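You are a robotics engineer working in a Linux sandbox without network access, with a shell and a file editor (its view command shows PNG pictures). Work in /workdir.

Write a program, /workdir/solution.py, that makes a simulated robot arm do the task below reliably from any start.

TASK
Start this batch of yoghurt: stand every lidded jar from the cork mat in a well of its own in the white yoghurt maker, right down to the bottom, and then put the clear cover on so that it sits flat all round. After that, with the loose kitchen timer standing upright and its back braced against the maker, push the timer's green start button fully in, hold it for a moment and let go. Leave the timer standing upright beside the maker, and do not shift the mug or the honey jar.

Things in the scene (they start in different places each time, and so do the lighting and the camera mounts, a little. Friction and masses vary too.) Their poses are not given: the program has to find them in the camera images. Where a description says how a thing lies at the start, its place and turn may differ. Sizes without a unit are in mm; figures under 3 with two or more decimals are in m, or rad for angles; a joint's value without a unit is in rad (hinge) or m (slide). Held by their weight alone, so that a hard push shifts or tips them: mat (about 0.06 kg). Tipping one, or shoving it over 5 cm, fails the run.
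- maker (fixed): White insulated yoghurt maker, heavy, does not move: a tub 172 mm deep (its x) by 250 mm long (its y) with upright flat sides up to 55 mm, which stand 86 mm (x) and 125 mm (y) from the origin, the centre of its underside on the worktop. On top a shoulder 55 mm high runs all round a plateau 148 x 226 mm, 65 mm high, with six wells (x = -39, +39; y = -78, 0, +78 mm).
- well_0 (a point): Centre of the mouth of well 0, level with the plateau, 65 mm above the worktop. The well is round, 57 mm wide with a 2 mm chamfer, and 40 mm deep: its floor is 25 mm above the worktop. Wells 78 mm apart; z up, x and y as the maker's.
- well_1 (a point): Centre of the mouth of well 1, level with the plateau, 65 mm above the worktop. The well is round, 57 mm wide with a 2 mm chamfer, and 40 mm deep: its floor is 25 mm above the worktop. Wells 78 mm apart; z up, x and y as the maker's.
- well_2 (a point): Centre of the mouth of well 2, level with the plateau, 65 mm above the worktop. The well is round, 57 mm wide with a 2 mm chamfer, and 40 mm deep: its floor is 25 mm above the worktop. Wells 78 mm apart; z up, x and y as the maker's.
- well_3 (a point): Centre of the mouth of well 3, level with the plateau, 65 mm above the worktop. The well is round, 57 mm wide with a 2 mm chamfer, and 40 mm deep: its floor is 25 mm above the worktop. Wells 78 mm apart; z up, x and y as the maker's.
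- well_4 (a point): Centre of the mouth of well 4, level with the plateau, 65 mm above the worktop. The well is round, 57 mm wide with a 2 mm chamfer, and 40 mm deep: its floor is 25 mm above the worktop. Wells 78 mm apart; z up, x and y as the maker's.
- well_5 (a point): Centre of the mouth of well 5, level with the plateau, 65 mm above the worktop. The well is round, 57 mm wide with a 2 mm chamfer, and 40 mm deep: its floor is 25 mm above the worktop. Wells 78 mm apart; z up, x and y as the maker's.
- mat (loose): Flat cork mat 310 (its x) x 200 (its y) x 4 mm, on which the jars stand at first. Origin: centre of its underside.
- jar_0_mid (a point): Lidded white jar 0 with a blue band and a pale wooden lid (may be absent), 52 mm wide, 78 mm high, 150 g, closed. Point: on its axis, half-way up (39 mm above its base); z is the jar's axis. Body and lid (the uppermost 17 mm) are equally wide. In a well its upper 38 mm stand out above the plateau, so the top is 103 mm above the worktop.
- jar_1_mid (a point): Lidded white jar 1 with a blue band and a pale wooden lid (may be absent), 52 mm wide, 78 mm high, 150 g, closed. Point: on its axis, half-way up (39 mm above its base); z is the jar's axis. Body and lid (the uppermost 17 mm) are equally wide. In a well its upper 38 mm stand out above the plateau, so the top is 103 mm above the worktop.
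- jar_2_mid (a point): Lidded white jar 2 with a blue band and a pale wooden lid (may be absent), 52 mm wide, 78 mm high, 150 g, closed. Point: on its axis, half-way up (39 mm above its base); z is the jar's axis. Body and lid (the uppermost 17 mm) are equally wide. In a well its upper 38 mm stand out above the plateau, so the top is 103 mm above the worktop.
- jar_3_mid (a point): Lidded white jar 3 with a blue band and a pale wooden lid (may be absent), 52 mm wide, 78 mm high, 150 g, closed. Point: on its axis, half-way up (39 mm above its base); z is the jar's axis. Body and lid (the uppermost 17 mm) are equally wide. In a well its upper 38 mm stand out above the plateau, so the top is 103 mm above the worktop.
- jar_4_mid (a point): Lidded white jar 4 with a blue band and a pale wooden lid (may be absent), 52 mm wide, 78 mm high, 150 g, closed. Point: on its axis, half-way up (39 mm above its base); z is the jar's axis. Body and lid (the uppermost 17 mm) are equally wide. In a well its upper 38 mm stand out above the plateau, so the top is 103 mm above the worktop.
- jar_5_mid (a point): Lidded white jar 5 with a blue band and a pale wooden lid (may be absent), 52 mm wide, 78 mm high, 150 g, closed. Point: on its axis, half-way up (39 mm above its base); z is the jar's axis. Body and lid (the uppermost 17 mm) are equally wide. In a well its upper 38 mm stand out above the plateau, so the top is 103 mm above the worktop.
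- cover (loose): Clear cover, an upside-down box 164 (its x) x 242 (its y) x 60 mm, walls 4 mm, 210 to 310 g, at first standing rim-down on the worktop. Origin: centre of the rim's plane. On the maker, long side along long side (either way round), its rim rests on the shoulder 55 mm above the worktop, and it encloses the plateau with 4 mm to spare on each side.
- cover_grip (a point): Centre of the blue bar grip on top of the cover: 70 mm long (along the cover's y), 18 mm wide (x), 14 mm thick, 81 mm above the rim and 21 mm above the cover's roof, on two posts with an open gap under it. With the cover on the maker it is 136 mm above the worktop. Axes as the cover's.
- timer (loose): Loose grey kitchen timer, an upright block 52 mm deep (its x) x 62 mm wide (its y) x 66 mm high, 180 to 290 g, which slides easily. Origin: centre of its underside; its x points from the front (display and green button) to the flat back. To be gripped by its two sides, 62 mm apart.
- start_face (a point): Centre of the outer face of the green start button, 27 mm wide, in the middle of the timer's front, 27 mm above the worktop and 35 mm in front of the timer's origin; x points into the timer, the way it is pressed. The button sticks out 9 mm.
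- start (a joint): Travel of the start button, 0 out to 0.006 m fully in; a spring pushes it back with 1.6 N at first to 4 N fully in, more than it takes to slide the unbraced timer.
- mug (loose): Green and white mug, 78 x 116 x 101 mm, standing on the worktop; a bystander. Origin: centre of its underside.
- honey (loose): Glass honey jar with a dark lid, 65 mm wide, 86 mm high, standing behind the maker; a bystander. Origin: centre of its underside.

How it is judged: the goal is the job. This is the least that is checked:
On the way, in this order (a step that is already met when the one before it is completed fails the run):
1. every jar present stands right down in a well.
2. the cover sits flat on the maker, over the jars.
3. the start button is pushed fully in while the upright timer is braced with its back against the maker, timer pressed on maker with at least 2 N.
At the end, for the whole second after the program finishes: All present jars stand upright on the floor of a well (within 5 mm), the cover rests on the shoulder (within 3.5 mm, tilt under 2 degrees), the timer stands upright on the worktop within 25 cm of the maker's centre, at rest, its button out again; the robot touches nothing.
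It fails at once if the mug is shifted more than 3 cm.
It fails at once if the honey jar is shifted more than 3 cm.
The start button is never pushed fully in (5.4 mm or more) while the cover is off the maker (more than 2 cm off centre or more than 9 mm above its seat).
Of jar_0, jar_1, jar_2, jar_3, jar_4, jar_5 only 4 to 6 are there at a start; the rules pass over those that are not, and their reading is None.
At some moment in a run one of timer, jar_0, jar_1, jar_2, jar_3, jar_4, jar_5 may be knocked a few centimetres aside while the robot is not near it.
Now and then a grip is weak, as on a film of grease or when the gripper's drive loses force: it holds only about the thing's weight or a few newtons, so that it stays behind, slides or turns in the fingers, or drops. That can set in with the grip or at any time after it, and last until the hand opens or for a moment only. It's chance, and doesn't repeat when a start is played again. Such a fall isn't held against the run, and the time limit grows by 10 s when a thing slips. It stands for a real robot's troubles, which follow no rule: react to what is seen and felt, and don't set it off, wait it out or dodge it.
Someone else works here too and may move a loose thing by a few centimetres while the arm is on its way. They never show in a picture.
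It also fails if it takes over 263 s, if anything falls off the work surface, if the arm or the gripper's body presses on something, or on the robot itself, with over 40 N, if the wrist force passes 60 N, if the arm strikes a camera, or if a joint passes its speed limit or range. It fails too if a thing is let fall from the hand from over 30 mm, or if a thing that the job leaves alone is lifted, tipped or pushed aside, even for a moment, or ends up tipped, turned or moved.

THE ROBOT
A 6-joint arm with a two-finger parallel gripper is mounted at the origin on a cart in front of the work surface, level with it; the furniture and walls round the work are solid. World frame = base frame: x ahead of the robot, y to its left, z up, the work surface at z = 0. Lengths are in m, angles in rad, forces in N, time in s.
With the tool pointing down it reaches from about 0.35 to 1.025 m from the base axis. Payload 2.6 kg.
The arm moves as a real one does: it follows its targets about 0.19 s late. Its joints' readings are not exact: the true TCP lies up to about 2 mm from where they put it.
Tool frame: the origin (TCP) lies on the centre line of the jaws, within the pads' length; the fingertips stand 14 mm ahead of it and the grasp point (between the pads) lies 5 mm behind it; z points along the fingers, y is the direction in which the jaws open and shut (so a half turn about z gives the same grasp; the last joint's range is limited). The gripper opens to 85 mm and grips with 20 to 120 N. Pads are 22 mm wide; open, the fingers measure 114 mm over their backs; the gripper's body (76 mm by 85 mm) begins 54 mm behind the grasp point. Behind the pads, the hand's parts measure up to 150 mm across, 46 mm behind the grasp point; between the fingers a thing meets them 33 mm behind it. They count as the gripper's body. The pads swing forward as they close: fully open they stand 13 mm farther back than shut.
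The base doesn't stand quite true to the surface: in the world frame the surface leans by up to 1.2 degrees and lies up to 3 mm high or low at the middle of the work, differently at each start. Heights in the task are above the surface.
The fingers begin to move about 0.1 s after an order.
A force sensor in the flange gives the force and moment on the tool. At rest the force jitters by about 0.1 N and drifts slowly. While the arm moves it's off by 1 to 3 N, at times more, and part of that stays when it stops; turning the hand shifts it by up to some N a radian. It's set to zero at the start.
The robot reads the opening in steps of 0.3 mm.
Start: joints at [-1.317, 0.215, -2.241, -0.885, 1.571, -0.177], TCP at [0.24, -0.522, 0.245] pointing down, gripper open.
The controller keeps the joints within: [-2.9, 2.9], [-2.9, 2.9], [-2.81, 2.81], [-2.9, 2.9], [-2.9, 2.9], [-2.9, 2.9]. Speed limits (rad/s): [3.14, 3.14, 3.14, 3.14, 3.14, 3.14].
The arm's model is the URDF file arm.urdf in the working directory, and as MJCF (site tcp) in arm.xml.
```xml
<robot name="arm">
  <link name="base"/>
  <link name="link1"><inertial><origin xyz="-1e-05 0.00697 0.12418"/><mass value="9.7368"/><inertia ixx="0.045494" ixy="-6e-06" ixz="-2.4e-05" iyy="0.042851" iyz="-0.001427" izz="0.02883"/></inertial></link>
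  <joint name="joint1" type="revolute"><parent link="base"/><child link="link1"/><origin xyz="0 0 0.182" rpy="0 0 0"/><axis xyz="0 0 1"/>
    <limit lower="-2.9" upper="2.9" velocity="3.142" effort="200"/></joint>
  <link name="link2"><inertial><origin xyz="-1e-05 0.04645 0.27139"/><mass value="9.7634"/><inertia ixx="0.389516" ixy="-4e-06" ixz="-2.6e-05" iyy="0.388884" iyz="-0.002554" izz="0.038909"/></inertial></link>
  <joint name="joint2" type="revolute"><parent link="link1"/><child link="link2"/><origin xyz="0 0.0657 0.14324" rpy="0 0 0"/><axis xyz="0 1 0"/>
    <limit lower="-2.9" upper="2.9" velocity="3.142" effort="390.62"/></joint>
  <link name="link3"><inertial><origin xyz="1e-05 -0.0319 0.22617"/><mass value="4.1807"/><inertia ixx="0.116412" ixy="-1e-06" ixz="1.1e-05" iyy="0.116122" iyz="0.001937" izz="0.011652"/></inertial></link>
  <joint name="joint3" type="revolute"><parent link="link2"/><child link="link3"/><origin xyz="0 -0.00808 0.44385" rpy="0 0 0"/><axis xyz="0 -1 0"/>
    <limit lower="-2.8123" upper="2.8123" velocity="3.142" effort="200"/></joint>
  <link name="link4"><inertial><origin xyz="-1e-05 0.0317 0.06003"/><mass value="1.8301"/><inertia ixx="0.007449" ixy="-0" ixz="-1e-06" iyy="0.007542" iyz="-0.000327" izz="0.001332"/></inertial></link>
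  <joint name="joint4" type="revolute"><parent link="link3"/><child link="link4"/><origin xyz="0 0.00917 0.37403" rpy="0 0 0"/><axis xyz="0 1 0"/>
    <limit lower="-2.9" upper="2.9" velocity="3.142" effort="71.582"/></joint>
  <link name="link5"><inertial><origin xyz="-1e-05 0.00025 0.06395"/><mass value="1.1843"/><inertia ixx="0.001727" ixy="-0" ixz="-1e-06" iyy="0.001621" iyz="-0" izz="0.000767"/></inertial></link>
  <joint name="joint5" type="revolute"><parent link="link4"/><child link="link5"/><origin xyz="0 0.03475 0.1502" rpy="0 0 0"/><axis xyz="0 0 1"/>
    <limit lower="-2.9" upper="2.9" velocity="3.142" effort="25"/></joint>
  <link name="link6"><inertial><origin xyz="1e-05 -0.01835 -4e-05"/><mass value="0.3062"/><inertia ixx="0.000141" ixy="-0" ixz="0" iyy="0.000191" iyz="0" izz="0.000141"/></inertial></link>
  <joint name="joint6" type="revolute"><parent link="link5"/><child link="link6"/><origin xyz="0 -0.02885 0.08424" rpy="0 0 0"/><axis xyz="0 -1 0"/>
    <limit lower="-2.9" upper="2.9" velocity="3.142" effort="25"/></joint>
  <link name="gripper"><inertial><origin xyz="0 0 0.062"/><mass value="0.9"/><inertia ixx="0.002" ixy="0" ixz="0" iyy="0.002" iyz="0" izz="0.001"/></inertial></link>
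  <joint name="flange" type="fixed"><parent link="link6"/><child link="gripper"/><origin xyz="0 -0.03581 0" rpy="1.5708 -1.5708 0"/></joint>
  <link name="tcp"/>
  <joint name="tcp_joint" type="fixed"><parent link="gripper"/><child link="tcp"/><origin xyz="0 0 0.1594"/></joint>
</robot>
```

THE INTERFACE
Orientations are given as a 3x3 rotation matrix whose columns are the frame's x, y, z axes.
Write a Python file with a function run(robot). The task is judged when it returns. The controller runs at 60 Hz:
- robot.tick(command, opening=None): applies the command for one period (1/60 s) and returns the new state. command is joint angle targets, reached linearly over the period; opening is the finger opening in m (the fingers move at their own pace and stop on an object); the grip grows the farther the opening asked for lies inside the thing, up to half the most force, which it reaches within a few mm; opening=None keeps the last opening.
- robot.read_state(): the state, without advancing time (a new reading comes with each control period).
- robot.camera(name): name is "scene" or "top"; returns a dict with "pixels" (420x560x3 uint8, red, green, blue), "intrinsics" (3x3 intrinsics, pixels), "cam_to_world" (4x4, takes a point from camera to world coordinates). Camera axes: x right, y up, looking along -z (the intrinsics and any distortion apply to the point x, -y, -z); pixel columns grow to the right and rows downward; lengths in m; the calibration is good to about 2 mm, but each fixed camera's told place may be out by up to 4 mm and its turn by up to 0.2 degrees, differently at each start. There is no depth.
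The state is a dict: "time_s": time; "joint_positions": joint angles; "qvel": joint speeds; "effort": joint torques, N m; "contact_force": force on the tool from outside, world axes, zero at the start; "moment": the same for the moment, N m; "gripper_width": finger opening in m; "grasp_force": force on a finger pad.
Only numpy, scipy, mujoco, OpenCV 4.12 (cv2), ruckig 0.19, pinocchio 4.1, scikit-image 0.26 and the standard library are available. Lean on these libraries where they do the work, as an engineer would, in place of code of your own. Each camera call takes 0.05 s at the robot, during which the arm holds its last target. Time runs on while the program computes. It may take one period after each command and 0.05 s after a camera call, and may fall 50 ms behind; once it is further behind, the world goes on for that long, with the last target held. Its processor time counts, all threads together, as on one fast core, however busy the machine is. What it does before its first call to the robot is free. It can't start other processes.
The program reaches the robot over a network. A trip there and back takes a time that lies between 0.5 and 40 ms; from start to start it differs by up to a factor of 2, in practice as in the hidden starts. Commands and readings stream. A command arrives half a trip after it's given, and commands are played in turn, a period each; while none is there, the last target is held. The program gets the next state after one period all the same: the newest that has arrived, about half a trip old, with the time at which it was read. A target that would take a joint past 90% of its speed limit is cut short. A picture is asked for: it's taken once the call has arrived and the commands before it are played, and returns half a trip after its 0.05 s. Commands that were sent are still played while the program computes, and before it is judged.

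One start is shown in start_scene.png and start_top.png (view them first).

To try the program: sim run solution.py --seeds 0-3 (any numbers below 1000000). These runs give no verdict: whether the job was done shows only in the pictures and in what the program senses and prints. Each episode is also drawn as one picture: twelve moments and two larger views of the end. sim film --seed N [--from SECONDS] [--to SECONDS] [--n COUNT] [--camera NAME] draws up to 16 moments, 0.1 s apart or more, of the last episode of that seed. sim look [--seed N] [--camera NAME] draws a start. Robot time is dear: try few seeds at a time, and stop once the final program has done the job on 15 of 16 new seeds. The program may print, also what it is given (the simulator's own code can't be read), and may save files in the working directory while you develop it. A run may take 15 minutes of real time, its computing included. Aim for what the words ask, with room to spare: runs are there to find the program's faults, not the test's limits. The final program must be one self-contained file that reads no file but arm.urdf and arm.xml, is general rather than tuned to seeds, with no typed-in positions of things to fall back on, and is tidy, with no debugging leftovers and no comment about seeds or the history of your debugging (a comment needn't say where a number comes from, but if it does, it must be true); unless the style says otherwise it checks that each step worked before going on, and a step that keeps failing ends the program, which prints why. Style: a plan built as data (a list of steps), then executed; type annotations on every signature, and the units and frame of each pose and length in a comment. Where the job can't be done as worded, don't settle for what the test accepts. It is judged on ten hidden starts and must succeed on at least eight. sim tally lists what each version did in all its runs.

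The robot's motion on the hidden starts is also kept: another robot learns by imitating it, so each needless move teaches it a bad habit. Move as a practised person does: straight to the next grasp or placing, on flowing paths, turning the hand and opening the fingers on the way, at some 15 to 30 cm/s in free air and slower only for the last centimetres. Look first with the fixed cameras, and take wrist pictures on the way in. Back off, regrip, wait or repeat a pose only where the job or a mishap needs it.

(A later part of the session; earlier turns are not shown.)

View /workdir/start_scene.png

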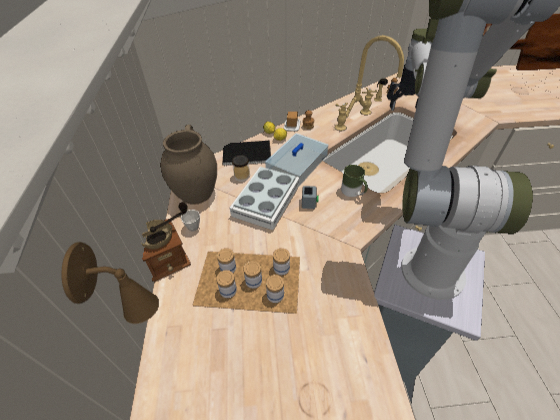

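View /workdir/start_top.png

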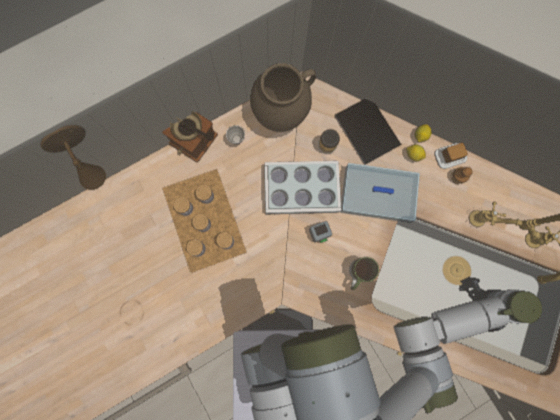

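```bash
cd /workdir; cat >> dev/vis.py <<'E'
def jar_edges(eye):
    b=np.arctan2(eye[1],eye[0]); a=b+np.linspace(-1.15,1.15,14)
    E=[arc([0,0,PAR['lidz']],.026,a,warmth,.07,UP),arc([0,0,PAR['base']],PAR['rb'],a,warmth,.07)]
    if np.hypot(eye[0],eye[1])>.45*eye[2]:
        E+=[arc([0,0,.017+s*.0045],.026,a,warmth,.04,s*UP) for s in (-1,1)]
    for s in (-1,1):
        n=np.array([np.cos(b+s*1.545),np.sin(b+s*1.545),0])
        E.append(line(.026*n+.008*UP,.026*n+.052*UP,n,8,warmth,.07))
    return E
def jar_cues(view,C):
    t=view.eye-C; t[:,2]=0; t/=np.linalg.norm(t,axis=1,keepdims=True); s=np.cross(UP,t)
    def at(r,a,z): return warmth(view.colour(C[:,None]+(r*np.cos(a))[:,None]*t[:,None]+(r*np.sin(a))[:,None]*s[:,None]+z*UP))
    a=np.array([-.8,-.4,0,.4,.8])
    return at(.017,np.arange(6)*np.pi/3,.078),at(.026,a,.036),at(.026,a,.017)
def jar_score(views,C):
    lid,body,band=jar_cues(views[1],C)
    s=np.clip((lid-body.mean(1,keepdims=True))/.09,0,1).mean(1)*np.clip((body-band)/.035,0,1).mean(1)*np.clip((.11-body)/.04,0,1).mean(1)
    lid,body,band=jar_cues(views[0],C)
    return s,np.clip((lid-np.minimum(body,band).mean(1,keepdims=True))/.1,0,1).mean(1)
def find_jars(views,centre,half,z=.004):
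    C=grid(centre,half,.004,z); v=views[1]
    C=C[(warmth(v.colour(C+.078*UP))>.11)&(warmth(v.colour(C))<.1)]
    s=jar_score(views,C)[0]; out=[]
    while len(s) and s.max()>.2:
        c=C[s.argmax()]; p,q=fit(views[1:],[*c,0],jar_edges,(0,1)); a,b=jar_score(views,p[None,:3])
        out.append((p,s.max(),q,a[0],b[0]))
        s[np.linalg.norm(C-c,axis=1)<.04]=0
    return out
E
cat > dev/t1.py <<'E'
import sys,pickle,time; sys.path.insert(0,'dev')
from vis import *
np.set_printoptions(precision=3,suppress=True,linewidth=200)
for s in range(40):
    top,sc=V=views_of(pickle.load(open(f'data/s{s}.pkl','rb')))
    t2=time.time()
    J=find_jars(V,*AREA); t3=time.time()
    print(s,' '.join('%.2f/%.2f/%.2f/%.2f '%j[1:] for j in J),round(t3-t2,3))
E
OMP_NUM_THREADS=1 python dev/t1.py
```

```text
0 0.96/0.91/0.97/0.53  0.94/0.81/1.00/0.26  0.93/0.78/1.00/0.69  0.93/0.25/0.78/0.00  0.91/0.76/0.96/0.31  0.86/0.80/1.00/0.99  0.85/0.76/0.99/0.63  0.71/0.23/0.39/0.00  0.63/0.32/0.48/0.14  0.62/0.25/0.14/0.61  0.53/0.26/0.41/1.00  0.49/0.25/0.28/0.46  0.45/0.07/0.08/0.32  0.44/0.28/0.21/0.00  0.41/0.24/0.19/0.13  0.31/0.15/0.00/0.02  0.29/0.11/0.10/0.20  0.27/0.08/0.24/0.00  0.27/0.08/0.25/0.05  0.27/0.09/0.30/0.03  0.27/0.07/0.24/0.00  0.25/0.09/0.22/0.00  0.25/0.06/0.23/0.05  0.24/0.09/0.22/0.01  0.21/0.14/0.38/0.01  0.21/0.13/0.00/0.88  0.174
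1 1.00/0.85/1.00/0.12  1.00/0.85/1.00/0.44  1.00/0.82/1.00/0.78  1.00/0.84/1.00/1.00  1.00/0.12/0.65/0.06  0.80/0.73/0.60/1.00  0.70/0.29/0.38/0.09  0.64/0.24/0.56/1.00  0.46/0.22/0.27/0.12  0.37/0.27/0.13/0.54  0.35/0.25/0.04/0.59  0.35/0.30/0.38/0.09  0.34/0.17/0.00/0.07  0.33/0.32/0.02/0.05  0.33/0.12/0.08/0.06  0.32/0.24/0.14/0.12  0.31/0.08/0.27/0.05  0.31/0.23/0.02/0.98  0.29/0.09/0.11/0.03  0.27/0.06/0.15/0.02  0.26/0.07/0.13/0.12  0.26/0.09/0.20/0.04  0.26/0.17/0.02/0.22  0.23/0.08/0.10/0.06  0.23/0.08/0.15/0.08  0.22/0.02/0.00/0.42  0.21/0.17/0.04/0.00  0.21/0.24/0.06/0.87  0.20/0.18/0.04/0.49  0.177
2 1.00/0.81/1.00/1.00  1.00/0.93/1.00/1.00  1.00/0.83/1.00/1.00  1.00/0.82/1.00/1.00  1.00/0.80/1.00/1.00  1.00/0.21/0.52/0.67  0.99/0.83/1.00/1.00  0.76/0.29/0.05/0.50  0.75/0.18/0.56/0.48  0.64/0.17/0.00/0.09  0.55/0.26/0.22/0.05  0.53/0.18/0.01/0.30  0.51/0.16/0.09/0.00  0.42/0.30/0.19/0.94  0.42/0.18/0.00/0.04  0.38/0.25/0.23/0.37  0.37/0.21/0.09/0.06  0.34/0.09/0.24/0.01  0.33/0.14/0.15/0.04  0.32/0.13/0.19/0.85  0.31/0.08/0.27/0.04  0.29/0.10/0.12/0.05  0.29/0.09/0.20/0.02  0.28/0.26/0.16/0.16  0.27/0.08/0.28/0.00  0.27/0.06/0.21/0.74  0.26/0.10/0.00/0.01  0.25/0.10/0.22/0.00  0.25/0.10/0.20/0.04  0.23/0.10/0.03/0.19  0.22/0.11/0.24/0.06  0.22/0.09/0.18/0.04  0.21/0.08/0.23/0.03  0.19
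3 1.00/0.85/1.00/1.00  1.00/0.83/1.00/1.00  0.99/0.82/1.00/1.00  0.90/0.23/0.70/0.00  0.83/0.92/1.00/1.00  0.69/0.30/0.30/0.10  0.59/0.34/0.11/1.00  0.50/0.24/0.27/0.13  0.46/0.24/0.16/0.28  0.41/0.15/0.00/0.03  0.36/0.07/0.16/0.67  0.35/0.18/0.10/0.00  0.35/0.14/0.22/0.00  0.34/0.24/0.05/0.43  0.34/0.08/0.24/0.03  0.31/0.25/0.00/0.49  0.29/0.07/0.19/0.01  0.28/0.08/0.24/0.00  0.28/0.09/0.22/0.03  0.25/0.22/0.00/0.86  0.24/0.11/0.04/0.51  0.24/0.08/0.19/0.02  0.23/0.11/0.10/0.89  0.23/0.16/0.01/0.21  0.22/0.20/0.00/0.11  0.22/0.06/0.00/0.43  0.21/0.07/0.17/0.17  0.154
4 1.00/0.79/1.00/0.62  1.00/0.78/1.00/0.68  1.00/0.80/1.00/1.00  0.99/0.81/1.00/0.02  0.93/0.75/1.00/0.99  0.77/0.17/0.55/0.25  0.75/0.16/0.00/0.76  0.69/0.26/0.00/0.90  0.66/0.14/0.15/0.84  0.66/0.21/0.28/0.64  0.57/0.29/0.35/0.22  0.47/0.14/0.25/0.42  0.47/0.58/0.48/0.20  0.46/0.13/0.19/0.34  0.44/0.12/0.33/0.30  0.41/0.20/0.00/0.88  0.41/0.17/0.00/0.02  0.38/0.11/0.06/0.30  0.33/0.08/0.26/0.00  0.31/0.10/0.29/0.00  0.30/0.07/0.19/0.02  0.30/0.17/0.55/0.25  0.29/0.08/0.23/0.00  0.28/0.23/0.00/0.01  0.27/0.10/0.00/0.12  0.25/0.10/0.14/0.00  0.22/0.09/0.12/0.43  0.22/0.11/0.20/0.04  0.22/0.06/0.10/0.22  0.21/0.07/0.22/0.21  0.163
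5 1.00/0.79/1.00/0.47  1.00/0.79/1.00/0.75  1.00/0.20/0.84/0.00  0.86/0.20/0.73/0.25  0.82/0.03/0.08/0.58  0.80/0.31/0.52/0.08  0.75/0.68/0.80/0.44  0.65/0.22/0.00/0.71  0.58/0.19/0.02/0.56  0.54/0.23/0.48/0.10  0.54/0.29/0.00/0.56  0.51/0.13/0.08/0.54  0.49/0.60/0.43/0.74  0.48/0.12/0.00/0.11  0.47/0.22/0.31/0.00  0.45/0.00/0.44/0.03  0.44/0.10/0.36/0.00  0.44/0.18/0.00/0.74  0.42/0.17/0.15/0.43  0.41/0.24/0.05/0.50  0.41/0.23/0.00/0.79  0.38/0.13/0.25/0.20  0.36/0.19/0.00/0.02  0.35/0.15/0.42/0.09  0.33/0.19/0.00/0.01  0.29/0.11/0.13/0.03  0.29/0.11/0.29/0.00  0.29/0.14/0.00/0.02  0.28/0.11/0.19/0.00  0.27/0.17/0.03/0.07  0.26/0.17/0.07/0.05  0.26/0.04/0.11/0.19  0.24/0.08/0.12/0.14  0.24/0.12/0.09/0.17  0.24/0.12/0.00/0.36  0.24/0.10/0.18/0.00  0.23/0.10/0.19/0.50  0.21/0.07/0.17/0.20  0.21/0.17/0.16/0.16  0.20/0.05/0.10/0.24  0.20/0.11/0.13/0.17  0.188
6 0.98/0.76/1.00/0.73  0.96/0.18/0.54/0.00  0.87/0.73/0.95/0.45  0.87/0.78/0.94/0.71  0.83/0.16/0.36/0.23  0.82/0.74/0.96/0.65  0.79/0.78/0.86/0.22  0.76/0.20/0.49/0.28  0.70/0.16/0.13/0.73  0.64/0.20/0.61/0.42  0.59/0.61/0.60/0.93  0.58/0.11/0.00/0.11  0.58/0.30/0.36/0.10  0.58/0.21/0.29/0.54  0.55/0.06/0.28/0.10  0.53/0.15/0.30/0.37  0.48/0.07/0.30/0.13  0.45/0.21/0.00/0.04  0.43/0.20/0.00/1.00  0.38/0.12/0.20/0.00  0.37/0.17/0.00/0.01  0.35/0.07/0.16/0.49  0.34/0.08/0.13/0.00  0.34/0.08/0.17/0.00  0.32/0.04/0.00/0.04  0.31/0.09/0.22/0.07  0.28/0.23/0.21/0.00  0.28/0.13/0.29/0.00  0.26/0.03/0.19/0.05  0.25/0.22/0.56/0.31  0.23/0.14/0.12/0.00  0.23/0.08/0.17/0.07  0.22/0.13/0.13/0.22  0.21/0.07/0.14/0.35  0.12
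7 0.77/0.74/0.88/1.00  0.77/0.32/0.34/0.19  0.77/0.91/0.98/1.00  0.71/0.72/0.91/0.55  0.71/0.13/0.64/0.00  0.70/0.24/0.34/0.26  0.63/0.89/0.84/1.00  0.56/0.34/0.00/1.00  0.55/0.89/0.92/0.95  0.45/0.07/0.01/0.08  0.44/0.12/0.28/0.32  0.43/0.12/0.36/0.01  0.43/0.11/0.05/0.38  0.43/0.11/0.10/0.13  0.40/0.13/0.15/0.03  0.40/0.15/0.22/0.27  0.37/0.16/0.00/0.02  0.34/0.07/0.25/0.09  0.33/0.31/0.01/0.44  0.30/0.09/0.19/0.46  0.29/0.11/0.20/0.04  0.29/0.08/0.05/0.19  0.29/0.10/0.21/0.06  0.23/0.09/0.08/0.31  0.22/0.02/0.10/0.28  0.20/0.09/0.13/0.03  0.096
8 1.00/0.26/0.84/0.02  0.90/0.69/0.90/0.98  0.88/0.74/0.89/1.00  0.79/0.73/0.96/0.97  0.78/0.33/0.75/0.04  0.75/0.73/0.98/0.72  0.69/0.17/0.43/0.65  0.52/0.24/0.00/0.85  0.48/0.14/0.20/0.58  0.43/0.10/0.40/0.48  0.43/0.12/0.35/0.17  0.43/0.14/0.20/0.37  0.42/0.02/0.38/0.30  0.39/0.17/0.00/0.03  0.38/0.22/0.01/0.67  0.37/0.07/0.33/0.27  0.36/0.07/0.20/0.29  0.33/0.19/0.00/0.03  0.32/0.11/0.05/0.48  0.32/0.08/0.21/0.27  0.30/0.14/0.31/0.27  0.28/0.19/0.00/0.96  0.28/0.10/0.21/0.03  0.27/0.25/0.36/0.19  0.27/0.26/0.18/1.00  0.25/0.07/0.26/0.32  0.25/0.05/0.18/0.53  0.25/0.16/0.00/0.78  0.23/0.03/0.02/0.06  0.23/0.01/0.12/0.00  0.21/0.31/0.09/0.91  0.21/0.13/0.21/0.19  0.21/0.25/0.18/0.03  0.21/0.23/0.04/0.20  0.20/0.03/0.01/0.02  0.121
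9 1.00/0.83/1.00/0.95  1.00/0.79/1.00/1.00  1.00/0.84/1.00/0.99  1.00/0.25/1.00/0.00  0.98/0.78/1.00/1.00  0.84/0.34/0.54/0.11  0.70/0.21/0.30/0.16  0.70/0.23/0.08/0.88  0.62/0.18/0.26/0.66  0.60/0.26/0.32/0.08  0.59/0.21/0.40/0.00  0.53/0.19/0.00/0.07  0.51/0.13/0.00/0.11  0.48/0.16/0.33/0.03  0.42/0.14/0.00/0.01  0.41/0.20/0.12/0.00  0.41/0.15/0.18/0.33  0.38/0.24/0.02/0.53  0.37/0.22/0.24/0.15  0.37/0.19/0.00/0.99  0.37/0.14/0.41/0.08  0.33/0.18/0.26/0.67  0.32/0.12/0.27/0.04  0.31/0.08/0.20/0.04  0.29/0.07/0.27/0.23  0.29/0.08/0.16/0.75  0.28/0.14/0.25/0.00  0.28/0.12/0.07/0.00  0.27/0.13/0.15/0.10  0.26/0.10/0.19/0.04  0.24/0.11/0.12/0.00  0.23/0.10/0.16/0.07  0.22/0.03/0.19/0.20  0.22/0.10/0.14/0.19  0.21/0.14/0.17/0.00  0.21/0.29/0.69/0.16  0.121
10 0.96/0.71/0.97/1.00  0.93/0.75/0.97/0.72  0.92/0.79/0.98/1.00  0.91/0.74/0.97/0.88  0.89/0.68/0.94/1.00  0.79/0.20/0.44/0.00  0.66/0.33/0.46/0.10  0.59/0.21/0.44/1.00  0.50/0.22/0.44/0.61  0.41/0.18/0.40/0.81  0.41/0.22/0.22/0.01  0.35/0.11/0.31/0.80  0.33/0.33/0.46/0.10  0.28/0.14/0.00/0.01  0.26/0.12/0.16/0.06  0.26/0.09/0.21/0.01  0.23/0.11/0.15/0.00  0.23/0.06/0.15/0.03  0.23/0.23/0.10/0.76  0.22/0.06/0.12/0.08  0.22/0.07/0.17/0.04  0.20/0.22/0.02/0.24  0.20/0.22/0.06/0.39  0.097
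11 1.00/0.84/1.00/1.00  1.00/0.90/1.00/1.00  1.00/0.86/1.00/1.00  1.00/0.91/1.00/1.00  0.86/0.23/0.06/1.00  0.82/0.15/0.20/0.04  0.73/0.27/0.54/0.48  0.64/0.27/0.30/0.81  0.64/0.16/0.00/0.15  0.55/0.15/0.28/0.00  0.54/0.12/0.00/0.01  0.52/0.32/0.02/0.43  0.47/0.17/0.00/0.02  0.42/0.29/0.43/0.04  0.41/0.23/0.01/0.00  0.39/0.26/0.06/0.00  0.38/0.21/0.35/0.87  0.36/0.09/0.30/0.99  0.36/0.18/0.24/0.10  0.35/0.27/0.21/0.21  0.33/0.10/0.20/0.06  0.33/0.11/0.19/0.02  0.33/0.11/0.27/0.04  0.32/0.42/0.00/0.00  0.30/0.19/0.00/0.93  0.29/0.12/0.19/0.95  0.29/0.10/0.22/0.05  0.28/0.08/0.22/0.06  0.27/0.10/0.22/0.05  0.26/0.17/0.15/0.00  0.116
12 1.00/0.77/1.00/0.10  1.00/0.77/1.00/0.88  1.00/0.79/1.00/1.00  1.00/0.22/0.84/0.26  0.99/0.84/1.00/0.57  0.99/0.86/1.00/1.00  0.77/0.22/0.63/0.52  0.70/0.25/0.10/0.71  0.70/0.34/0.38/0.33  0.61/0.17/0.60/0.41  0.56/0.14/0.00/0.00  0.56/0.09/0.07/0.10  0.47/0.19/0.00/0.05  0.42/0.11/0.22/0.00  0.40/0.11/0.20/0.29  0.40/0.10/0.15/0.01  0.38/0.11/0.26/0.27  0.37/0.11/0.03/0.56  0.36/0.08/0.18/0.00  0.36/0.22/0.09/0.37  0.33/0.08/0.25/0.19  0.32/0.07/0.20/0.02  0.31/0.08/0.31/0.24  0.30/0.09/0.26/0.18  0.27/0.10/0.06/0.00  0.27/0.11/0.27/0.05  0.26/0.12/0.04/0.29  0.25/0.21/0.00/0.80  0.21/0.21/0.00/0.96  0.21/0.16/0.04/0.00  0.20/0.11/0.19/0.00  0.20/0.08/0.17/0.00  0.126
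13 1.00/0.86/1.00/0.24  1.00/0.77/1.00/0.70  1.00/0.88/1.00/0.96  1.00/0.88/1.00/1.00  0.95/0.32/0.81/0.01  0.95/0.29/0.86/0.09  0.67/0.24/0.08/0.90  0.58/0.20/0.33/0.90  0.46/0.12/0.34/0.93  0.45/0.28/0.27/0.16  0.44/0.16/0.00/0.02  0.44/0.13/0.25/0.80  0.40/0.20/0.41/1.00  0.40/0.17/0.10/0.00  0.34/0.08/0.19/0.24  0.33/0.32/0.82/0.01  0.31/0.10/0.21/0.15  0.31/0.10/0.20/0.02  0.31/0.09/0.18/0.02  0.30/0.06/0.25/0.99  0.29/0.08/0.19/0.04  0.29/0.09/0.17/0.07  0.29/0.12/0.00/1.00  0.29/0.13/0.26/0.00  0.27/0.19/0.20/0.00  0.25/0.12/0.15/0.03  0.25/0.11/0.21/0.96  0.23/0.29/0.10/0.83  0.22/0.08/0.18/0.04  0.21/0.11/0.20/0.05  0.108
14 0.93/0.71/0.84/1.00  0.85/0.16/0.50/0.03  0.84/0.71/0.84/1.00  0.83/0.74/0.88/1.00  0.74/0.33/0.57/0.07  0.70/0.66/0.74/1.00  0.58/0.29/0.10/0.89  0.56/0.20/0.47/0.86  0.47/0.12/0.42/0.80  0.43/0.17/0.00/0.04  0.38/0.16/0.20/0.84  0.37/0.26/0.19/0.41  0.30/0.07/0.22/0.02  0.28/0.11/0.12/0.20  0.27/0.14/0.15/0.98  0.26/0.14/0.19/0.68  0.25/0.06/0.24/0.04  0.24/0.06/0.22/0.06  0.24/0.14/0.02/0.00  0.23/0.05/0.11/0.00  0.23/0.15/0.19/0.04  0.23/0.07/0.21/0.06  0.23/0.21/0.03/0.00  0.20/0.07/0.22/0.05  0.20/0.17/0.40/0.96  0.098
15 1.00/0.85/1.00/0.42  1.00/0.79/1.00/0.57  1.00/0.85/1.00/0.63  1.00/0.86/1.00/0.67  0.97/0.18/0.90/0.00  0.95/0.31/0.63/0.16  0.92/0.08/0.38/0.37  0.88/0.22/0.51/0.23  0.63/0.12/0.40/0.45  0.63/0.30/0.00/0.40  0.58/0.20/0.00/0.85  0.58/0.05/0.34/0.05  0.55/0.14/0.00/0.12  0.48/0.07/0.00/0.61  0.46/0.08/0.44/0.08  0.45/0.19/0.00/0.02  0.44/0.13/0.27/0.07  0.43/0.21/0.00/0.50  0.42/0.22/0.03/0.08  0.38/0.15/0.00/0.72  0.38/0.10/0.12/0.00  0.37/0.10/0.15/0.55  0.35/0.08/0.30/0.00  0.34/0.12/0.00/0.04  0.33/0.15/0.05/0.27  0.32/0.14/0.23/0.02  0.32/0.12/0.12/0.04  0.31/0.16/0.08/0.21  0.31/0.10/0.12/0.00  0.29/0.06/0.09/0.69  0.28/0.04/0.09/0.27  0.28/0.11/0.02/0.52  0.27/0.20/0.13/0.31  0.26/0.12/0.16/0.05  0.26/0.06/0.14/0.06  0.25/0.11/0.15/0.00  0.22/0.12/0.00/0.29  0.21/0.15/0.15/0.06  0.20/0.10/0.11/0.00  0.137
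16 1.00/0.83/1.00/1.00  1.00/0.84/1.00/1.00  1.00/0.79/1.00/1.00  1.00/0.26/0.80/0.00  0.78/0.28/0.66/0.11  0.78/0.19/0.10/0.63  0.77/0.93/1.00/1.00  0.73/0.12/0.25/0.35  0.72/0.24/0.00/0.92  0.60/0.24/0.12/0.21  0.56/0.11/0.26/0.12  0.51/0.14/0.00/0.36  0.51/0.23/0.00/0.50  0.48/0.17/0.00/0.01  0.45/0.19/0.07/0.78  0.44/0.09/0.37/0.22  0.36/0.22/0.00/1.00  0.36/0.17/0.00/0.04  0.36/0.14/0.08/0.19  0.35/0.19/0.42/0.31  0.30/0.15/0.12/0.55  0.30/0.13/0.23/0.05  0.28/0.11/0.08/0.24  0.28/0.09/0.12/0.06  0.27/0.06/0.06/0.07  0.24/0.14/0.17/0.00  0.23/0.11/0.19/0.09  0.23/0.14/0.22/0.00  0.22/0.14/0.24/0.00  0.21/0.16/0.22/0.00  0.21/0.11/0.06/0.37  0.20/0.04/0.17/0.02  0.152
17 1.00/0.73/1.00/0.48  1.00/0.81/1.00/0.71  1.00/0.82/1.00/0.88  0.99/0.86/1.00/0.84  0.97/0.84/1.00/0.98  0.91/0.24/0.69/0.00  0.63/0.25/0.40/0.15  0.60/0.21/0.65/0.24  0.54/0.34/0.30/0.09  0.47/0.19/0.25/0.52  0.42/0.14/0.19/0.07  0.41/0.27/0.17/0.29  0.41/0.20/0.04/0.10  0.39/0.14/0.00/0.11  0.37/0.11/0.37/0.00  0.36/0.27/0.09/1.00  0.35/0.16/0.23/0.10  0.30/0.18/0.00/0.51  0.28/0.12/0.27/0.01  0.27/0.16/0.13/0.09  0.27/0.20/0.00/0.00  0.26/0.06/0.10/0.13  0.26/0.05/0.19/0.08  0.25/0.10/0.19/0.14  0.25/0.14/0.22/0.30  0.25/0.07/0.14/0.18  0.25/0.09/0.32/0.77  0.24/0.11/0.11/0.00  0.24/0.09/0.20/0.03  0.24/0.18/0.00/0.04  0.23/0.15/0.21/0.40  0.23/0.09/0.14/0.20  0.21/0.09/0.13/0.23  0.186
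18 0.93/0.21/0.65/0.01  0.90/0.72/0.88/0.64  0.81/0.72/0.94/1.00  0.70/0.67/0.57/1.00  0.64/0.17/0.13/0.24  0.56/0.68/0.73/0.94  0.53/0.30/0.07/1.00  0.51/0.23/0.52/0.24  0.51/0.17/0.13/0.24  0.43/0.17/0.33/0.14  0.40/0.14/0.39/0.82  0.38/0.20/0.00/0.01  0.38/0.13/0.15/0.00  0.37/0.14/0.00/0.14  0.36/0.17/0.03/0.04  0.34/0.18/0.00/0.05  0.33/0.27/0.24/0.65  0.32/0.17/0.00/0.53  0.30/0.07/0.14/0.08  0.29/0.16/0.07/0.13  0.28/0.14/0.00/0.93  0.26/0.12/0.04/0.28  0.24/0.17/0.00/0.82  0.22/0.06/0.20/0.35  0.21/0.09/0.14/0.00  0.21/0.08/0.14/0.00  0.21/0.10/0.20/0.01  0.21/0.11/0.00/0.32  0.20/0.22/0.00/0.50  0.146
19 1.00/0.83/1.00/0.02  1.00/0.83/1.00/0.30  1.00/0.85/1.00/0.20  1.00/0.85/1.00/0.68  1.00/0.84/1.00/0.62  0.98/0.29/0.90/0.10  0.88/0.28/0.54/0.00  0.88/0.96/1.00/0.13  0.53/0.24/0.40/1.00  0.47/0.26/0.29/0.20  0.46/0.29/0.02/0.64  0.42/0.18/0.31/0.96  0.40/0.15/0.00/0.00  0.40/0.26/0.45/0.14  0.40/0.12/0.20/0.85  0.35/0.20/0.00/0.17  0.34/0.10/0.27/0.05  0.33/0.08/0.19/0.05  0.31/0.15/0.12/0.00  0.31/0.08/0.22/0.04  0.31/0.08/0.22/0.10  0.29/0.10/0.23/0.07  0.27/0.33/0.20/0.12  0.27/0.11/0.10/0.25  0.27/0.31/0.19/0.86  0.27/0.07/0.21/0.96  0.27/0.20/0.22/0.00  0.26/0.08/0.21/0.09  0.26/0.10/0.27/0.00  0.26/0.27/0.12/0.07  0.25/0.15/0.00/0.91  0.25/0.13/0.15/0.95  0.24/0.15/0.11/0.04  0.22/0.06/0.00/0.67  0.22/0.08/0.16/0.88  0.132
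20 1.00/0.83/1.00/1.00  1.00/0.87/1.00/1.00  0.97/0.79/1.00/1.00  0.96/0.84/1.00/1.00  0.95/0.32/0.69/0.00  0.79/0.34/0.60/0.12  0.61/0.17/0.40/1.00  0.56/0.21/0.52/0.18  0.56/0.24/0.39/0.20  0.44/0.24/0.39/0.20  0.44/0.18/0.00/0.00  0.38/0.17/0.04/0.00  0.37/0.14/0.21/0.97  0.36/0.29/0.03/0.98  0.34/0.26/0.08/0.87  0.34/0.29/0.26/0.20  0.31/0.12/0.27/0.00  0.30/0.08/0.24/0.00  0.28/0.09/0.25/0.14  0.27/0.07/0.22/0.98  0.27/0.08/0.23/0.04  0.27/0.14/0.00/0.62  0.26/0.09/0.18/0.05  0.24/0.10/0.20/0.00  0.24/0.10/0.15/0.12  0.23/0.06/0.18/0.97  0.23/0.09/0.26/0.03  0.22/0.12/0.19/0.07  0.22/0.16/0.05/0.00  0.21/0.21/0.00/0.01  0.21/0.13/0.16/0.27  0.20/0.05/0.21/0.03  0.123
21 1.00/0.78/1.00/0.31  0.90/0.77/1.00/0.00  0.86/0.93/1.00/0.00  0.86/0.22/0.56/0.46  0.80/0.82/1.00/0.02  0.80/0.92/1.00/0.42  0.75/0.16/0.58/0.04  0.70/0.25/0.09/0.91  0.60/0.24/0.28/0.28  0.50/0.18/0.00/0.04  0.47/0.34/0.03/0.17  0.47/0.21/0.00/0.82  0.46/0.17/0.33/0.01  0.45/0.11/0.16/0.05  0.43/0.22/0.05/0.23  0.40/0.11/0.12/0.36  0.39/0.27/0.02/1.00  0.39/0.15/0.23/0.00  0.38/0.24/0.10/0.02  0.38/0.20/0.16/0.13  0.38/0.14/0.20/0.00  0.33/0.12/0.22/0.01  0.31/0.18/0.00/0.52  0.28/0.18/0.01/0.02  0.28/0.08/0.14/0.09  0.27/0.09/0.17/0.05  0.27/0.09/0.16/0.11  0.27/0.11/0.07/0.59  0.26/0.20/0.00/0.94  0.25/0.14/0.15/0.04  0.25/0.14/0.36/0.05  0.22/0.11/0.22/0.00  0.21/0.08/0.12/0.05  0.141
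22 1.00/0.18/0.04/0.67  0.86/0.70/0.85/0.99  0.84/0.65/0.76/0.86  0.82/0.21/0.04/1.00  0.78/0.72/0.90/0.95  0.71/0.67/0.69/0.84  0.70/0.18/0.05/0.55  0.60/0.19/0.38/0.33  0.55/0.11/0.21/0.38  0.50/0.14/0.00/0.06  0.48/0.14/0.22/0.24  0.47/0.12/0.42/0.17  0.46/0.21/0.29/0.13  0.43/0.19/0.00/0.03  0.42/0.21/0.00/0.01  0.41/0.15/0.11/0.26  0.37/0.26/0.26/0.31  0.34/0.07/0.25/0.10  0.33/0.08/0.19/0.05  0.32/0.10/0.11/0.29  0.31/0.88/0.76/1.00  0.29/0.08/0.14/0.00  0.27/0.07/0.23/0.16  0.27/0.19/0.00/1.00  0.23/0.16/0.14/0.00  0.23/0.03/0.08/0.27  0.21/0.13/0.16/0.00  0.20/0.06/0.17/0.01  0.101
23 1.00/0.84/1.00/1.00  1.00/0.11/0.66/0.01  1.00/0.29/0.60/0.76  1.00/0.83/1.00/1.00  1.00/0.28/0.80/0.95  1.00/0.86/1.00/1.00  0.90/0.83/0.95/1.00  0.83/0.81/1.00/1.00  0.81/0.80/0.80/1.00  0.65/0.18/0.00/0.58  0.56/0.26/0.09/1.00  0.52/0.19/0.10/0.92  0.47/0.25/0.82/0.91  0.43/0.08/0.11/0.18  0.35/0.09/0.20/1.00  0.33/0.08/0.30/1.00  0.31/0.12/0.31/0.80  0.30/0.18/0.00/0.02  0.30/0.08/0.21/0.07  0.28/0.06/0.24/0.01  0.27/0.07/0.23/0.04  0.25/0.15/0.26/1.00  0.25/0.09/0.14/0.97  0.25/0.07/0.22/0.02  0.24/0.21/0.00/0.27  0.23/0.08/0.15/0.03  0.22/0.09/0.22/0.02  0.21/0.16/0.44/0.01  0.21/0.10/0.08/0.19  0.21/0.17/0.10/0.92  0.119
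24 1.00/0.81/1.00/0.00  1.00/0.89/1.00/0.16  1.00/0.81/1.00/0.29  0.97/0.22/0.00/0.96  0.91/0.04/0.61/0.59  0.88/0.93/1.00/0.00  0.72/0.35/0.46/0.09  0.66/0.15/0.52/0.47  0.65/0.17/0.14/0.61  0.64/0.15/0.09/0.30  0.61/0.19/0.31/0.00  0.60/0.16/0.18/0.34  0.57/0.22/0.00/1.00  0.54/0.08/0.27/0.19  0.50/0.17/0.38/0.13  0.46/0.08/0.00/0.79  0.42/0.21/0.00/0.02  0.42/0.12/0.01/0.52  0.41/0.16/0.07/0.05  0.38/0.11/0.09/0.15  0.36/0.10/0.05/0.29  0.36/0.15/0.01/0.11  0.34/0.07/0.19/0.86  0.31/0.15/0.18/0.05  0.31/0.08/0.32/0.26  0.29/0.11/0.13/0.00  0.28/0.13/0.07/0.00  0.28/0.14/0.21/0.02  0.27/0.10/0.24/0.38  0.24/0.14/0.21/0.02  0.24/0.10/0.04/0.22  0.22/0.21/0.13/0.07  0.21/0.08/0.06/0.21  0.115
25 1.00/0.85/1.00/0.97  1.00/0.14/0.80/0.00  1.00/0.40/0.80/1.00  1.00/0.92/1.00/1.00  1.00/0.82/1.00/1.00  1.00/0.28/1.00/1.00  0.97/0.83/1.00/0.75  0.82/0.15/0.00/0.05  0.47/0.09/0.08/0.00  0.47/0.28/0.07/1.00  0.47/0.14/0.00/0.15  0.44/0.28/0.01/0.04  0.41/0.19/0.31/1.00  0.39/0.17/0.22/0.48  0.37/0.16/0.00/0.00  0.36/0.15/0.21/0.03  0.32/0.06/0.22/0.86  0.32/0.08/0.19/0.08  0.32/0.29/0.12/0.12  0.31/0.09/0.22/0.15  0.31/0.12/0.00/0.06  0.30/0.08/0.23/0.08  0.29/0.10/0.32/0.00  0.28/0.10/0.30/0.93  0.28/0.11/0.13/0.03  0.28/0.09/0.18/0.10  0.27/0.08/0.02/0.43  0.24/0.10/0.19/0.10  0.22/0.09/0.20/0.11  0.22/0.34/0.01/0.00  0.116
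26 1.00/0.81/1.00/1.00  1.00/0.79/1.00/1.00  1.00/0.81/1.00/1.00  1.00/0.77/1.00/1.00  1.00/0.79/0.94/1.00  1.00/0.12/1.00/0.01  0.78/0.14/0.63/0.20  0.75/0.28/0.62/0.11  0.72/0.33/0.42/0.09  0.70/0.28/0.08/0.84  0.60/0.25/0.20/0.18  0.56/0.11/0.24/0.01  0.46/0.19/0.00/0.02  0.43/0.28/0.62/0.11  0.43/0.29/0.09/0.78  0.40/0.29/0.02/0.26  0.38/0.14/0.32/0.00  0.38/0.11/0.18/0.11  0.38/0.13/0.03/0.07  0.38/0.58/0.25/1.00  0.38/0.12/0.19/0.15  0.36/0.13/0.29/0.03  0.36/0.19/0.05/0.01  0.34/0.10/0.20/0.03  0.32/0.13/0.22/0.00  0.31/0.10/0.24/0.02  0.30/0.08/0.20/0.03  0.30/0.07/0.28/0.02  0.28/0.08/0.03/0.41  0.27/0.10/0.29/0.17  0.25/0.03/0.03/0.11  0.25/0.10/0.28/0.02  0.24/0.08/0.21/0.03  0.23/0.16/1.00/0.00  0.23/0.21/0.00/0.64  0.23/0.12/0.31/0.72  0.22/0.02/0.00/0.05  0.22/0.08/0.14/0.13  0.21/0.09/0.16/0.04  0.21/0.11/0.07/0.00  0.20/0.10/0.20/0.00  0.149
27 1.00/0.77/1.00/1.00  1.00/0.78/1.00/1.00  1.00/0.77/1.00/1.00  1.00/0.85/1.00/1.00  0.80/0.93/1.00/1.00  0.73/0.11/0.54/0.00  0.51/0.24/0.23/0.26  0.49/0.26/0.08/0.50  0.49/0.36/0.03/0.15  0.48/0.16/0.12/0.00  0.45/0.18/0.15/0.21  0.44/0.15/0.00/0.34  0.44/0.13/0.27/0.14  0.43/0.12/0.22/0.00  0.42/0.27/0.02/0.33  0.41/0.17/0.00/0.02  0.41/0.21/0.60/0.51  0.40/0.11/0.38/0.01  0.39/0.24/0.04/0.28  0.37/0.25/0.09/0.06  0.35/0.21/0.07/0.30  0.31/0.11/0.18/0.02  0.29/0.10/0.15/0.02  0.28/0.14/0.14/0.00  0.27/0.08/0.20/0.00  0.27/0.13/0.16/0.12  0.25/0.06/0.09/0.08  0.25/0.11/0.16/0.03  0.23/0.13/0.03/0.92  0.23/0.23/0.00/0.40  0.23/0.14/0.25/0.00  0.22/0.02/0.01/0.40  0.22/0.09/0.13/0.03  0.21/0.13/0.11/0.34  0.20/0.16/0.17/0.00  0.125
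28 0.95/0.17/0.37/0.01  0.80/0.66/0.69/1.00  0.75/0.70/0.73/1.00  0.70/0.66/0.60/1.00  0.68/0.71/0.71/1.00  0.64/0.63/0.47/1.00  0.63/0.24/0.07/1.00  0.57/0.13/0.41/0.00  0.51/0.64/0.53/0.79  0.50/0.19/0.00/0.03  0.43/0.19/0.38/0.15  0.41/0.31/0.11/0.09  0.40/0.23/0.00/0.90  0.39/0.17/0.22/0.44  0.39/0.17/0.00/0.01  0.38/0.14/0.14/0.12  0.38/0.10/0.00/0.00  0.34/0.10/0.18/0.04  0.33/0.08/0.08/0.26  0.32/0.13/0.15/0.02  0.30/0.10/0.28/0.00  0.29/0.20/0.17/0.18  0.27/0.08/0.18/0.00  0.25/0.06/0.21/0.46  0.24/0.08/0.17/0.01  0.22/0.06/0.19/0.01  0.22/0.21/0.14/0.19  0.22/0.19/0.29/0.13  0.22/0.15/0.00/0.04  0.21/0.06/0.18/0.01  0.117
29 1.00/0.81/1.00/0.93  1.00/0.80/1.00/0.79  1.00/0.83/1.00/0.99  1.00/0.84/1.00/0.96  0.95/0.22/0.71/0.10  0.63/0.27/0.24/0.36  0.52/0.24/0.30/0.16  0.51/0.26/0.25/0.57  0.50/0.19/0.11/0.60  0.48/0.27/0.07/0.67  0.45/0.27/0.00/0.95  0.41/0.17/0.00/0.06  0.34/0.10/0.30/0.06  0.33/0.19/0.11/0.60  0.33/0.10/0.15/0.00  0.32/0.11/0.09/0.35  0.31/0.25/0.01/0.00  0.30/0.22/0.00/0.85  0.30/0.09/0.14/0.03  0.29/0.12/0.06/0.01  0.28/0.10/0.19/0.45  0.27/0.12/0.02/0.51  0.26/0.08/0.22/0.29  0.26/0.09/0.18/0.42  0.26/0.14/0.15/0.00  0.25/0.05/0.27/0.80  0.25/0.09/0.20/0.38  0.22/0.09/0.19/0.42  0.20/0.15/0.17/0.27  0.20/0.08/0.10/0.00  0.111
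30 1.00/0.80/1.00/1.00  1.00/0.87/1.00/1.00  1.00/0.87/1.00/1.00  1.00/0.22/0.72/0.00  1.00/0.38/0.60/0.17  0.98/0.85/1.00/1.00  0.58/0.22/0.03/0.86  0.57/0.25/0.42/0.80  0.51/0.21/0.65/0.00  0.51/0.18/0.00/0.03  0.50/0.20/0.27/0.03  0.49/0.25/0.02/0.34  0.47/0.11/0.00/0.00  0.47/0.25/0.18/0.25  0.39/0.16/0.00/0.60  0.37/0.17/0.17/0.01  0.36/0.12/0.22/0.35  0.36/0.04/0.29/0.02  0.36/0.19/0.00/0.57  0.35/0.15/0.02/0.00  0.34/0.10/0.16/0.05  0.32/0.07/0.26/0.12  0.28/0.09/0.05/0.01  0.28/0.21/0.00/0.63  0.27/0.09/0.24/0.11  0.26/0.10/0.21/0.09  0.24/0.08/0.23/0.08  0.24/0.12/0.14/0.00  0.23/0.05/0.10/0.00  0.23/0.08/0.26/0.00  0.22/0.22/0.00/0.00  0.21/0.12/0.07/0.00  0.114
31 1.00/0.13/0.41/0.04  0.75/0.15/0.55/0.12  0.74/0.23/0.48/0.35  0.68/0.09/0.41/0.10  0.65/0.30/0.33/0.14  0.65/0.09/0.22/0.02  0.51/0.26/0.12/0.91  0.47/0.32/0.40/0.00  0.42/0.59/0.43/0.38  0.39/0.15/0.10/0.66  0.37/0.07/0.32/0.11  0.37/0.13/0.04/0.29  0.36/0.59/0.44/0.87  0.36/0.57/0.41/0.03  0.31/0.10/0.02/0.08  0.31/0.10/0.12/0.38  0.30/0.59/0.33/0.39  0.28/0.14/0.16/0.02  0.27/0.17/0.41/0.52  0.27/0.06/0.26/0.54  0.27/0.13/0.00/0.05  0.27/0.10/0.15/0.05  0.25/0.22/0.10/0.50  0.25/0.30/0.33/0.15  0.24/0.08/0.17/0.06  0.22/0.13/0.18/0.00  0.22/0.07/0.27/0.12  0.22/0.10/0.20/0.28  0.22/0.11/0.13/0.49  0.21/0.14/0.20/0.01  0.116
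32 1.00/0.81/1.00/0.00  1.00/0.82/1.00/0.04  0.97/0.78/1.00/0.00  0.97/0.19/0.17/0.41  0.95/0.86/1.00/0.06  0.86/0.22/0.00/0.97  0.85/0.74/0.88/0.00  0.85/0.29/0.32/0.34  0.84/0.20/0.29/0.10  0.79/0.24/0.07/1.00  0.68/0.22/0.00/1.00  0.68/0.13/0.06/0.98  0.63/0.21/0.00/1.00  0.62/0.15/0.25/0.55  0.57/0.18/0.00/0.06  0.51/0.10/0.00/0.21  0.49/0.27/0.09/0.26  0.48/0.24/0.03/0.91  0.47/0.14/0.00/1.00  0.46/0.14/0.11/0.33  0.42/0.12/0.00/0.01  0.41/0.11/0.26/0.16  0.34/0.11/0.40/0.08  0.34/0.12/0.04/0.43  0.32/0.17/0.58/0.02  0.32/0.08/0.23/0.10  0.28/0.13/0.00/0.75  0.28/0.08/0.21/0.07  0.26/0.13/0.01/0.04  0.25/0.36/0.05/0.00  0.25/0.08/0.14/0.02  0.24/0.07/0.11/0.18  0.24/0.13/0.00/0.25  0.23/0.05/0.11/0.57  0.22/0.14/0.15/0.09  0.21/0.23/0.06/0.20  0.20/0.11/0.12/0.29  0.124
33 1.00/0.78/1.00/0.05  1.00/0.16/0.85/0.15  0.98/0.77/1.00/0.52  0.97/0.76/1.00/1.00  0.97/0.29/0.11/0.20  0.78/0.74/0.80/1.00  0.66/0.22/0.13/0.77  0.60/0.16/0.00/0.03  0.54/0.70/0.59/0.45  0.54/0.12/0.15/0.10  0.54/0.21/0.31/0.04  0.53/0.12/0.40/0.50  0.49/0.17/0.28/0.75  0.48/0.17/0.36/0.90  0.45/0.26/0.43/0.30  0.43/0.11/0.17/0.18  0.41/0.08/0.28/0.00  0.40/0.15/0.90/0.16  0.31/0.01/0.32/0.64  0.31/0.08/0.23/0.02  0.30/0.07/0.20/0.00  0.30/0.15/0.06/0.01  0.29/0.15/0.01/0.02  0.28/0.11/0.09/0.00  0.28/0.04/0.24/0.02  0.28/0.14/0.17/0.00  0.25/0.05/0.23/0.01  0.25/0.05/0.23/0.01  0.24/0.07/0.22/0.01  0.23/0.26/0.43/0.30  0.23/0.17/0.00/0.46  0.22/0.08/0.18/0.00  0.21/0.20/0.00/1.00  0.117
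34 1.00/0.22/0.80/0.00  0.82/0.33/0.53/0.00  0.81/0.63/0.78/0.89  0.66/0.21/0.64/0.22  0.65/0.66/0.61/1.00  0.62/0.67/0.58/1.00  0.56/0.19/0.06/0.22  0.54/0.11/0.30/0.04  0.53/0.63/0.52/0.72  0.53/0.32/0.10/0.80  0.47/0.31/0.00/0.58  0.43/0.10/0.39/0.14  0.39/0.66/0.69/0.96  0.37/0.04/0.14/0.01  0.36/0.12/0.00/0.29  0.36/0.11/0.12/0.00  0.32/0.13/0.07/0.31  0.29/0.15/0.00/0.03  0.29/0.04/0.27/0.29  0.28/0.08/0.07/0.00  0.27/0.12/0.11/0.00  0.27/0.21/0.02/0.43  0.25/0.00/0.00/0.02  0.25/0.09/0.17/0.03  0.24/0.14/0.23/0.00  0.23/0.13/0.16/0.17  0.22/0.14/0.16/0.00  0.21/0.07/0.10/0.20  0.20/0.19/0.00/0.77  0.108
35 1.00/0.83/1.00/0.00  1.00/0.80/1.00/0.16  0.93/0.12/0.30/0.05  0.87/0.85/1.00/0.05  0.86/0.20/0.61/0.43  0.82/0.75/0.80/0.21  0.64/0.15/0.03/0.00  0.62/0.20/0.00/0.00  0.49/0.24/0.00/0.14  0.46/0.07/0.37/0.81  0.41/0.29/0.07/0.94  0.39/0.21/0.00/0.00  0.38/0.16/0.06/0.01  0.37/0.36/0.36/0.07  0.36/0.14/0.18/0.14  0.31/0.12/0.02/0.06  0.31/0.21/0.12/0.00  0.30/0.17/0.00/0.03  0.30/0.19/0.05/0.25  0.30/0.11/0.17/0.11  0.29/0.24/0.10/1.00  0.29/0.10/0.22/0.12  0.28/0.14/0.15/0.01  0.28/0.02/0.00/0.31  0.28/0.11/0.00/0.10  0.28/0.15/0.19/0.06  0.28/0.26/0.09/0.08  0.27/0.12/0.11/0.23  0.27/0.11/0.25/0.01  0.27/0.14/0.09/0.99  0.27/0.10/0.20/0.09  0.24/0.24/0.12/0.02  0.24/0.10/0.17/0.13  0.23/0.12/0.06/0.00  0.22/0.14/0.40/0.01  0.22/0.13/0.07/0.09  0.21/0.15/0.07/0.00  0.21/0.09/0.03/0.29  0.20/0.17/0.09/0.04  0.142
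36 1.00/0.85/1.00/0.88  1.00/0.84/1.00/1.00  1.00/0.86/1.00/1.00  1.00/0.86/1.00/1.00  1.00/0.21/0.83/0.01  0.96/0.84/1.00/0.99  0.78/0.34/0.56/0.10  0.72/0.25/0.58/0.26  0.71/0.11/0.54/0.29  0.66/0.15/0.43/0.00  0.62/0.23/0.07/0.81  0.59/0.16/0.20/0.03  0.54/0.25/0.06/0.08  0.52/0.10/0.00/0.47  0.42/0.11/0.27/0.17  0.41/0.15/0.28/0.24  0.41/0.12/0.15/0.22  0.41/0.28/0.05/0.24  0.38/0.10/0.26/0.24  0.36/0.11/0.26/0.00  0.36/0.19/0.00/0.03  0.33/0.21/0.00/0.97  0.33/0.10/0.19/0.03  0.30/0.13/0.26/1.00  0.30/0.07/0.31/0.01  0.29/0.10/0.13/0.00  0.29/0.09/0.01/0.58  0.25/0.08/0.34/0.26  0.24/0.11/0.11/0.17  0.24/0.12/0.12/0.00  0.23/0.11/0.22/0.00  0.23/0.09/0.12/0.18  0.23/0.12/0.18/0.17  0.22/0.02/0.10/0.25  0.22/0.11/0.17/0.00  0.22/0.09/0.10/0.16  0.21/0.18/0.21/0.17  0.20/0.00/0.04/0.03  0.136
37 1.00/0.16/0.58/0.04  0.91/0.71/0.87/1.00  0.86/0.69/0.75/1.00  0.81/0.10/0.61/0.17  0.81/0.22/0.53/0.45  0.79/0.68/0.79/1.00  0.71/0.72/0.83/1.00  0.69/0.70/0.69/1.00  0.69/0.22/0.12/0.94  0.65/0.15/0.49/0.55  0.57/0.22/0.53/0.45  0.56/0.86/0.74/1.00  0.53/0.29/0.47/0.33  0.52/0.26/0.09/0.39  0.44/0.12/0.33/0.11  0.43/0.12/0.18/0.11  0.38/0.11/0.03/0.32  0.37/0.17/0.00/0.04  0.28/0.07/0.21/0.06  0.27/0.26/0.04/0.36  0.26/0.02/0.18/0.01  0.25/0.11/0.06/0.15  0.22/0.03/0.20/0.05  0.22/0.20/0.00/0.93  0.21/0.05/0.20/0.02  0.21/0.19/0.17/0.44  0.20/0.01/0.00/0.21  0.091
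38 1.00/0.84/1.00/0.38  1.00/0.82/1.00/0.03  1.00/0.27/0.94/0.08  0.98/0.84/1.00/0.05  0.95/0.79/1.00/0.56  0.89/0.27/0.70/0.32  0.70/0.22/0.00/0.91  0.68/0.19/0.00/0.50  0.65/0.18/0.15/0.23  0.63/0.86/1.00/0.56  0.61/0.25/0.06/0.33  0.61/0.11/0.30/0.52  0.52/0.24/0.06/0.33  0.51/0.12/0.19/0.27  0.48/0.21/0.00/0.04  0.48/0.27/0.00/0.90  0.47/0.12/0.00/0.10  0.41/0.16/0.10/0.02  0.40/0.21/0.00/0.86  0.38/0.10/0.35/0.25  0.38/0.09/0.17/0.32  0.37/0.08/0.14/0.00  0.35/0.13/0.25/0.29  0.34/0.06/0.35/0.40  0.32/0.17/0.06/0.91  0.30/0.13/0.11/0.08  0.30/0.11/0.16/0.00  0.27/0.12/0.18/0.10  0.26/0.19/0.41/0.05  0.26/0.05/0.16/0.17  0.26/0.18/0.18/0.00  0.25/0.09/0.13/0.01  0.25/0.05/0.11/0.13  0.25/0.12/0.20/0.15  0.23/0.09/0.16/0.09  0.21/0.15/0.05/0.43  0.127
39 0.91/0.75/0.98/0.99  0.90/0.17/0.70/0.00  0.86/0.75/1.00/1.00  0.85/0.73/0.86/1.00  0.84/0.69/0.91/0.95  0.78/0.75/0.76/1.00  0.74/0.19/0.42/0.18  0.68/0.26/0.26/0.08  0.64/0.17/0.03/1.00  0.51/0.22/0.12/0.37  0.45/0.11/0.00/0.00  0.44/0.86/0.89/1.00  0.44/0.22/0.13/0.37  0.38/0.10/0.16/0.33  0.38/0.19/0.25/0.45  0.36/0.27/0.00/0.96  0.33/0.18/0.00/0.05  0.32/0.11/0.04/0.50  0.32/0.13/0.20/0.06  0.32/0.19/0.00/0.01  0.27/0.08/0.22/0.09  0.27/0.19/0.42/0.18  0.27/0.09/0.21/0.12  0.26/0.06/0.17/0.27  0.25/0.08/0.22/0.12  0.23/0.08/0.03/0.51  0.22/0.21/0.01/0.00  0.22/0.01/0.08/0.17  0.099
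```

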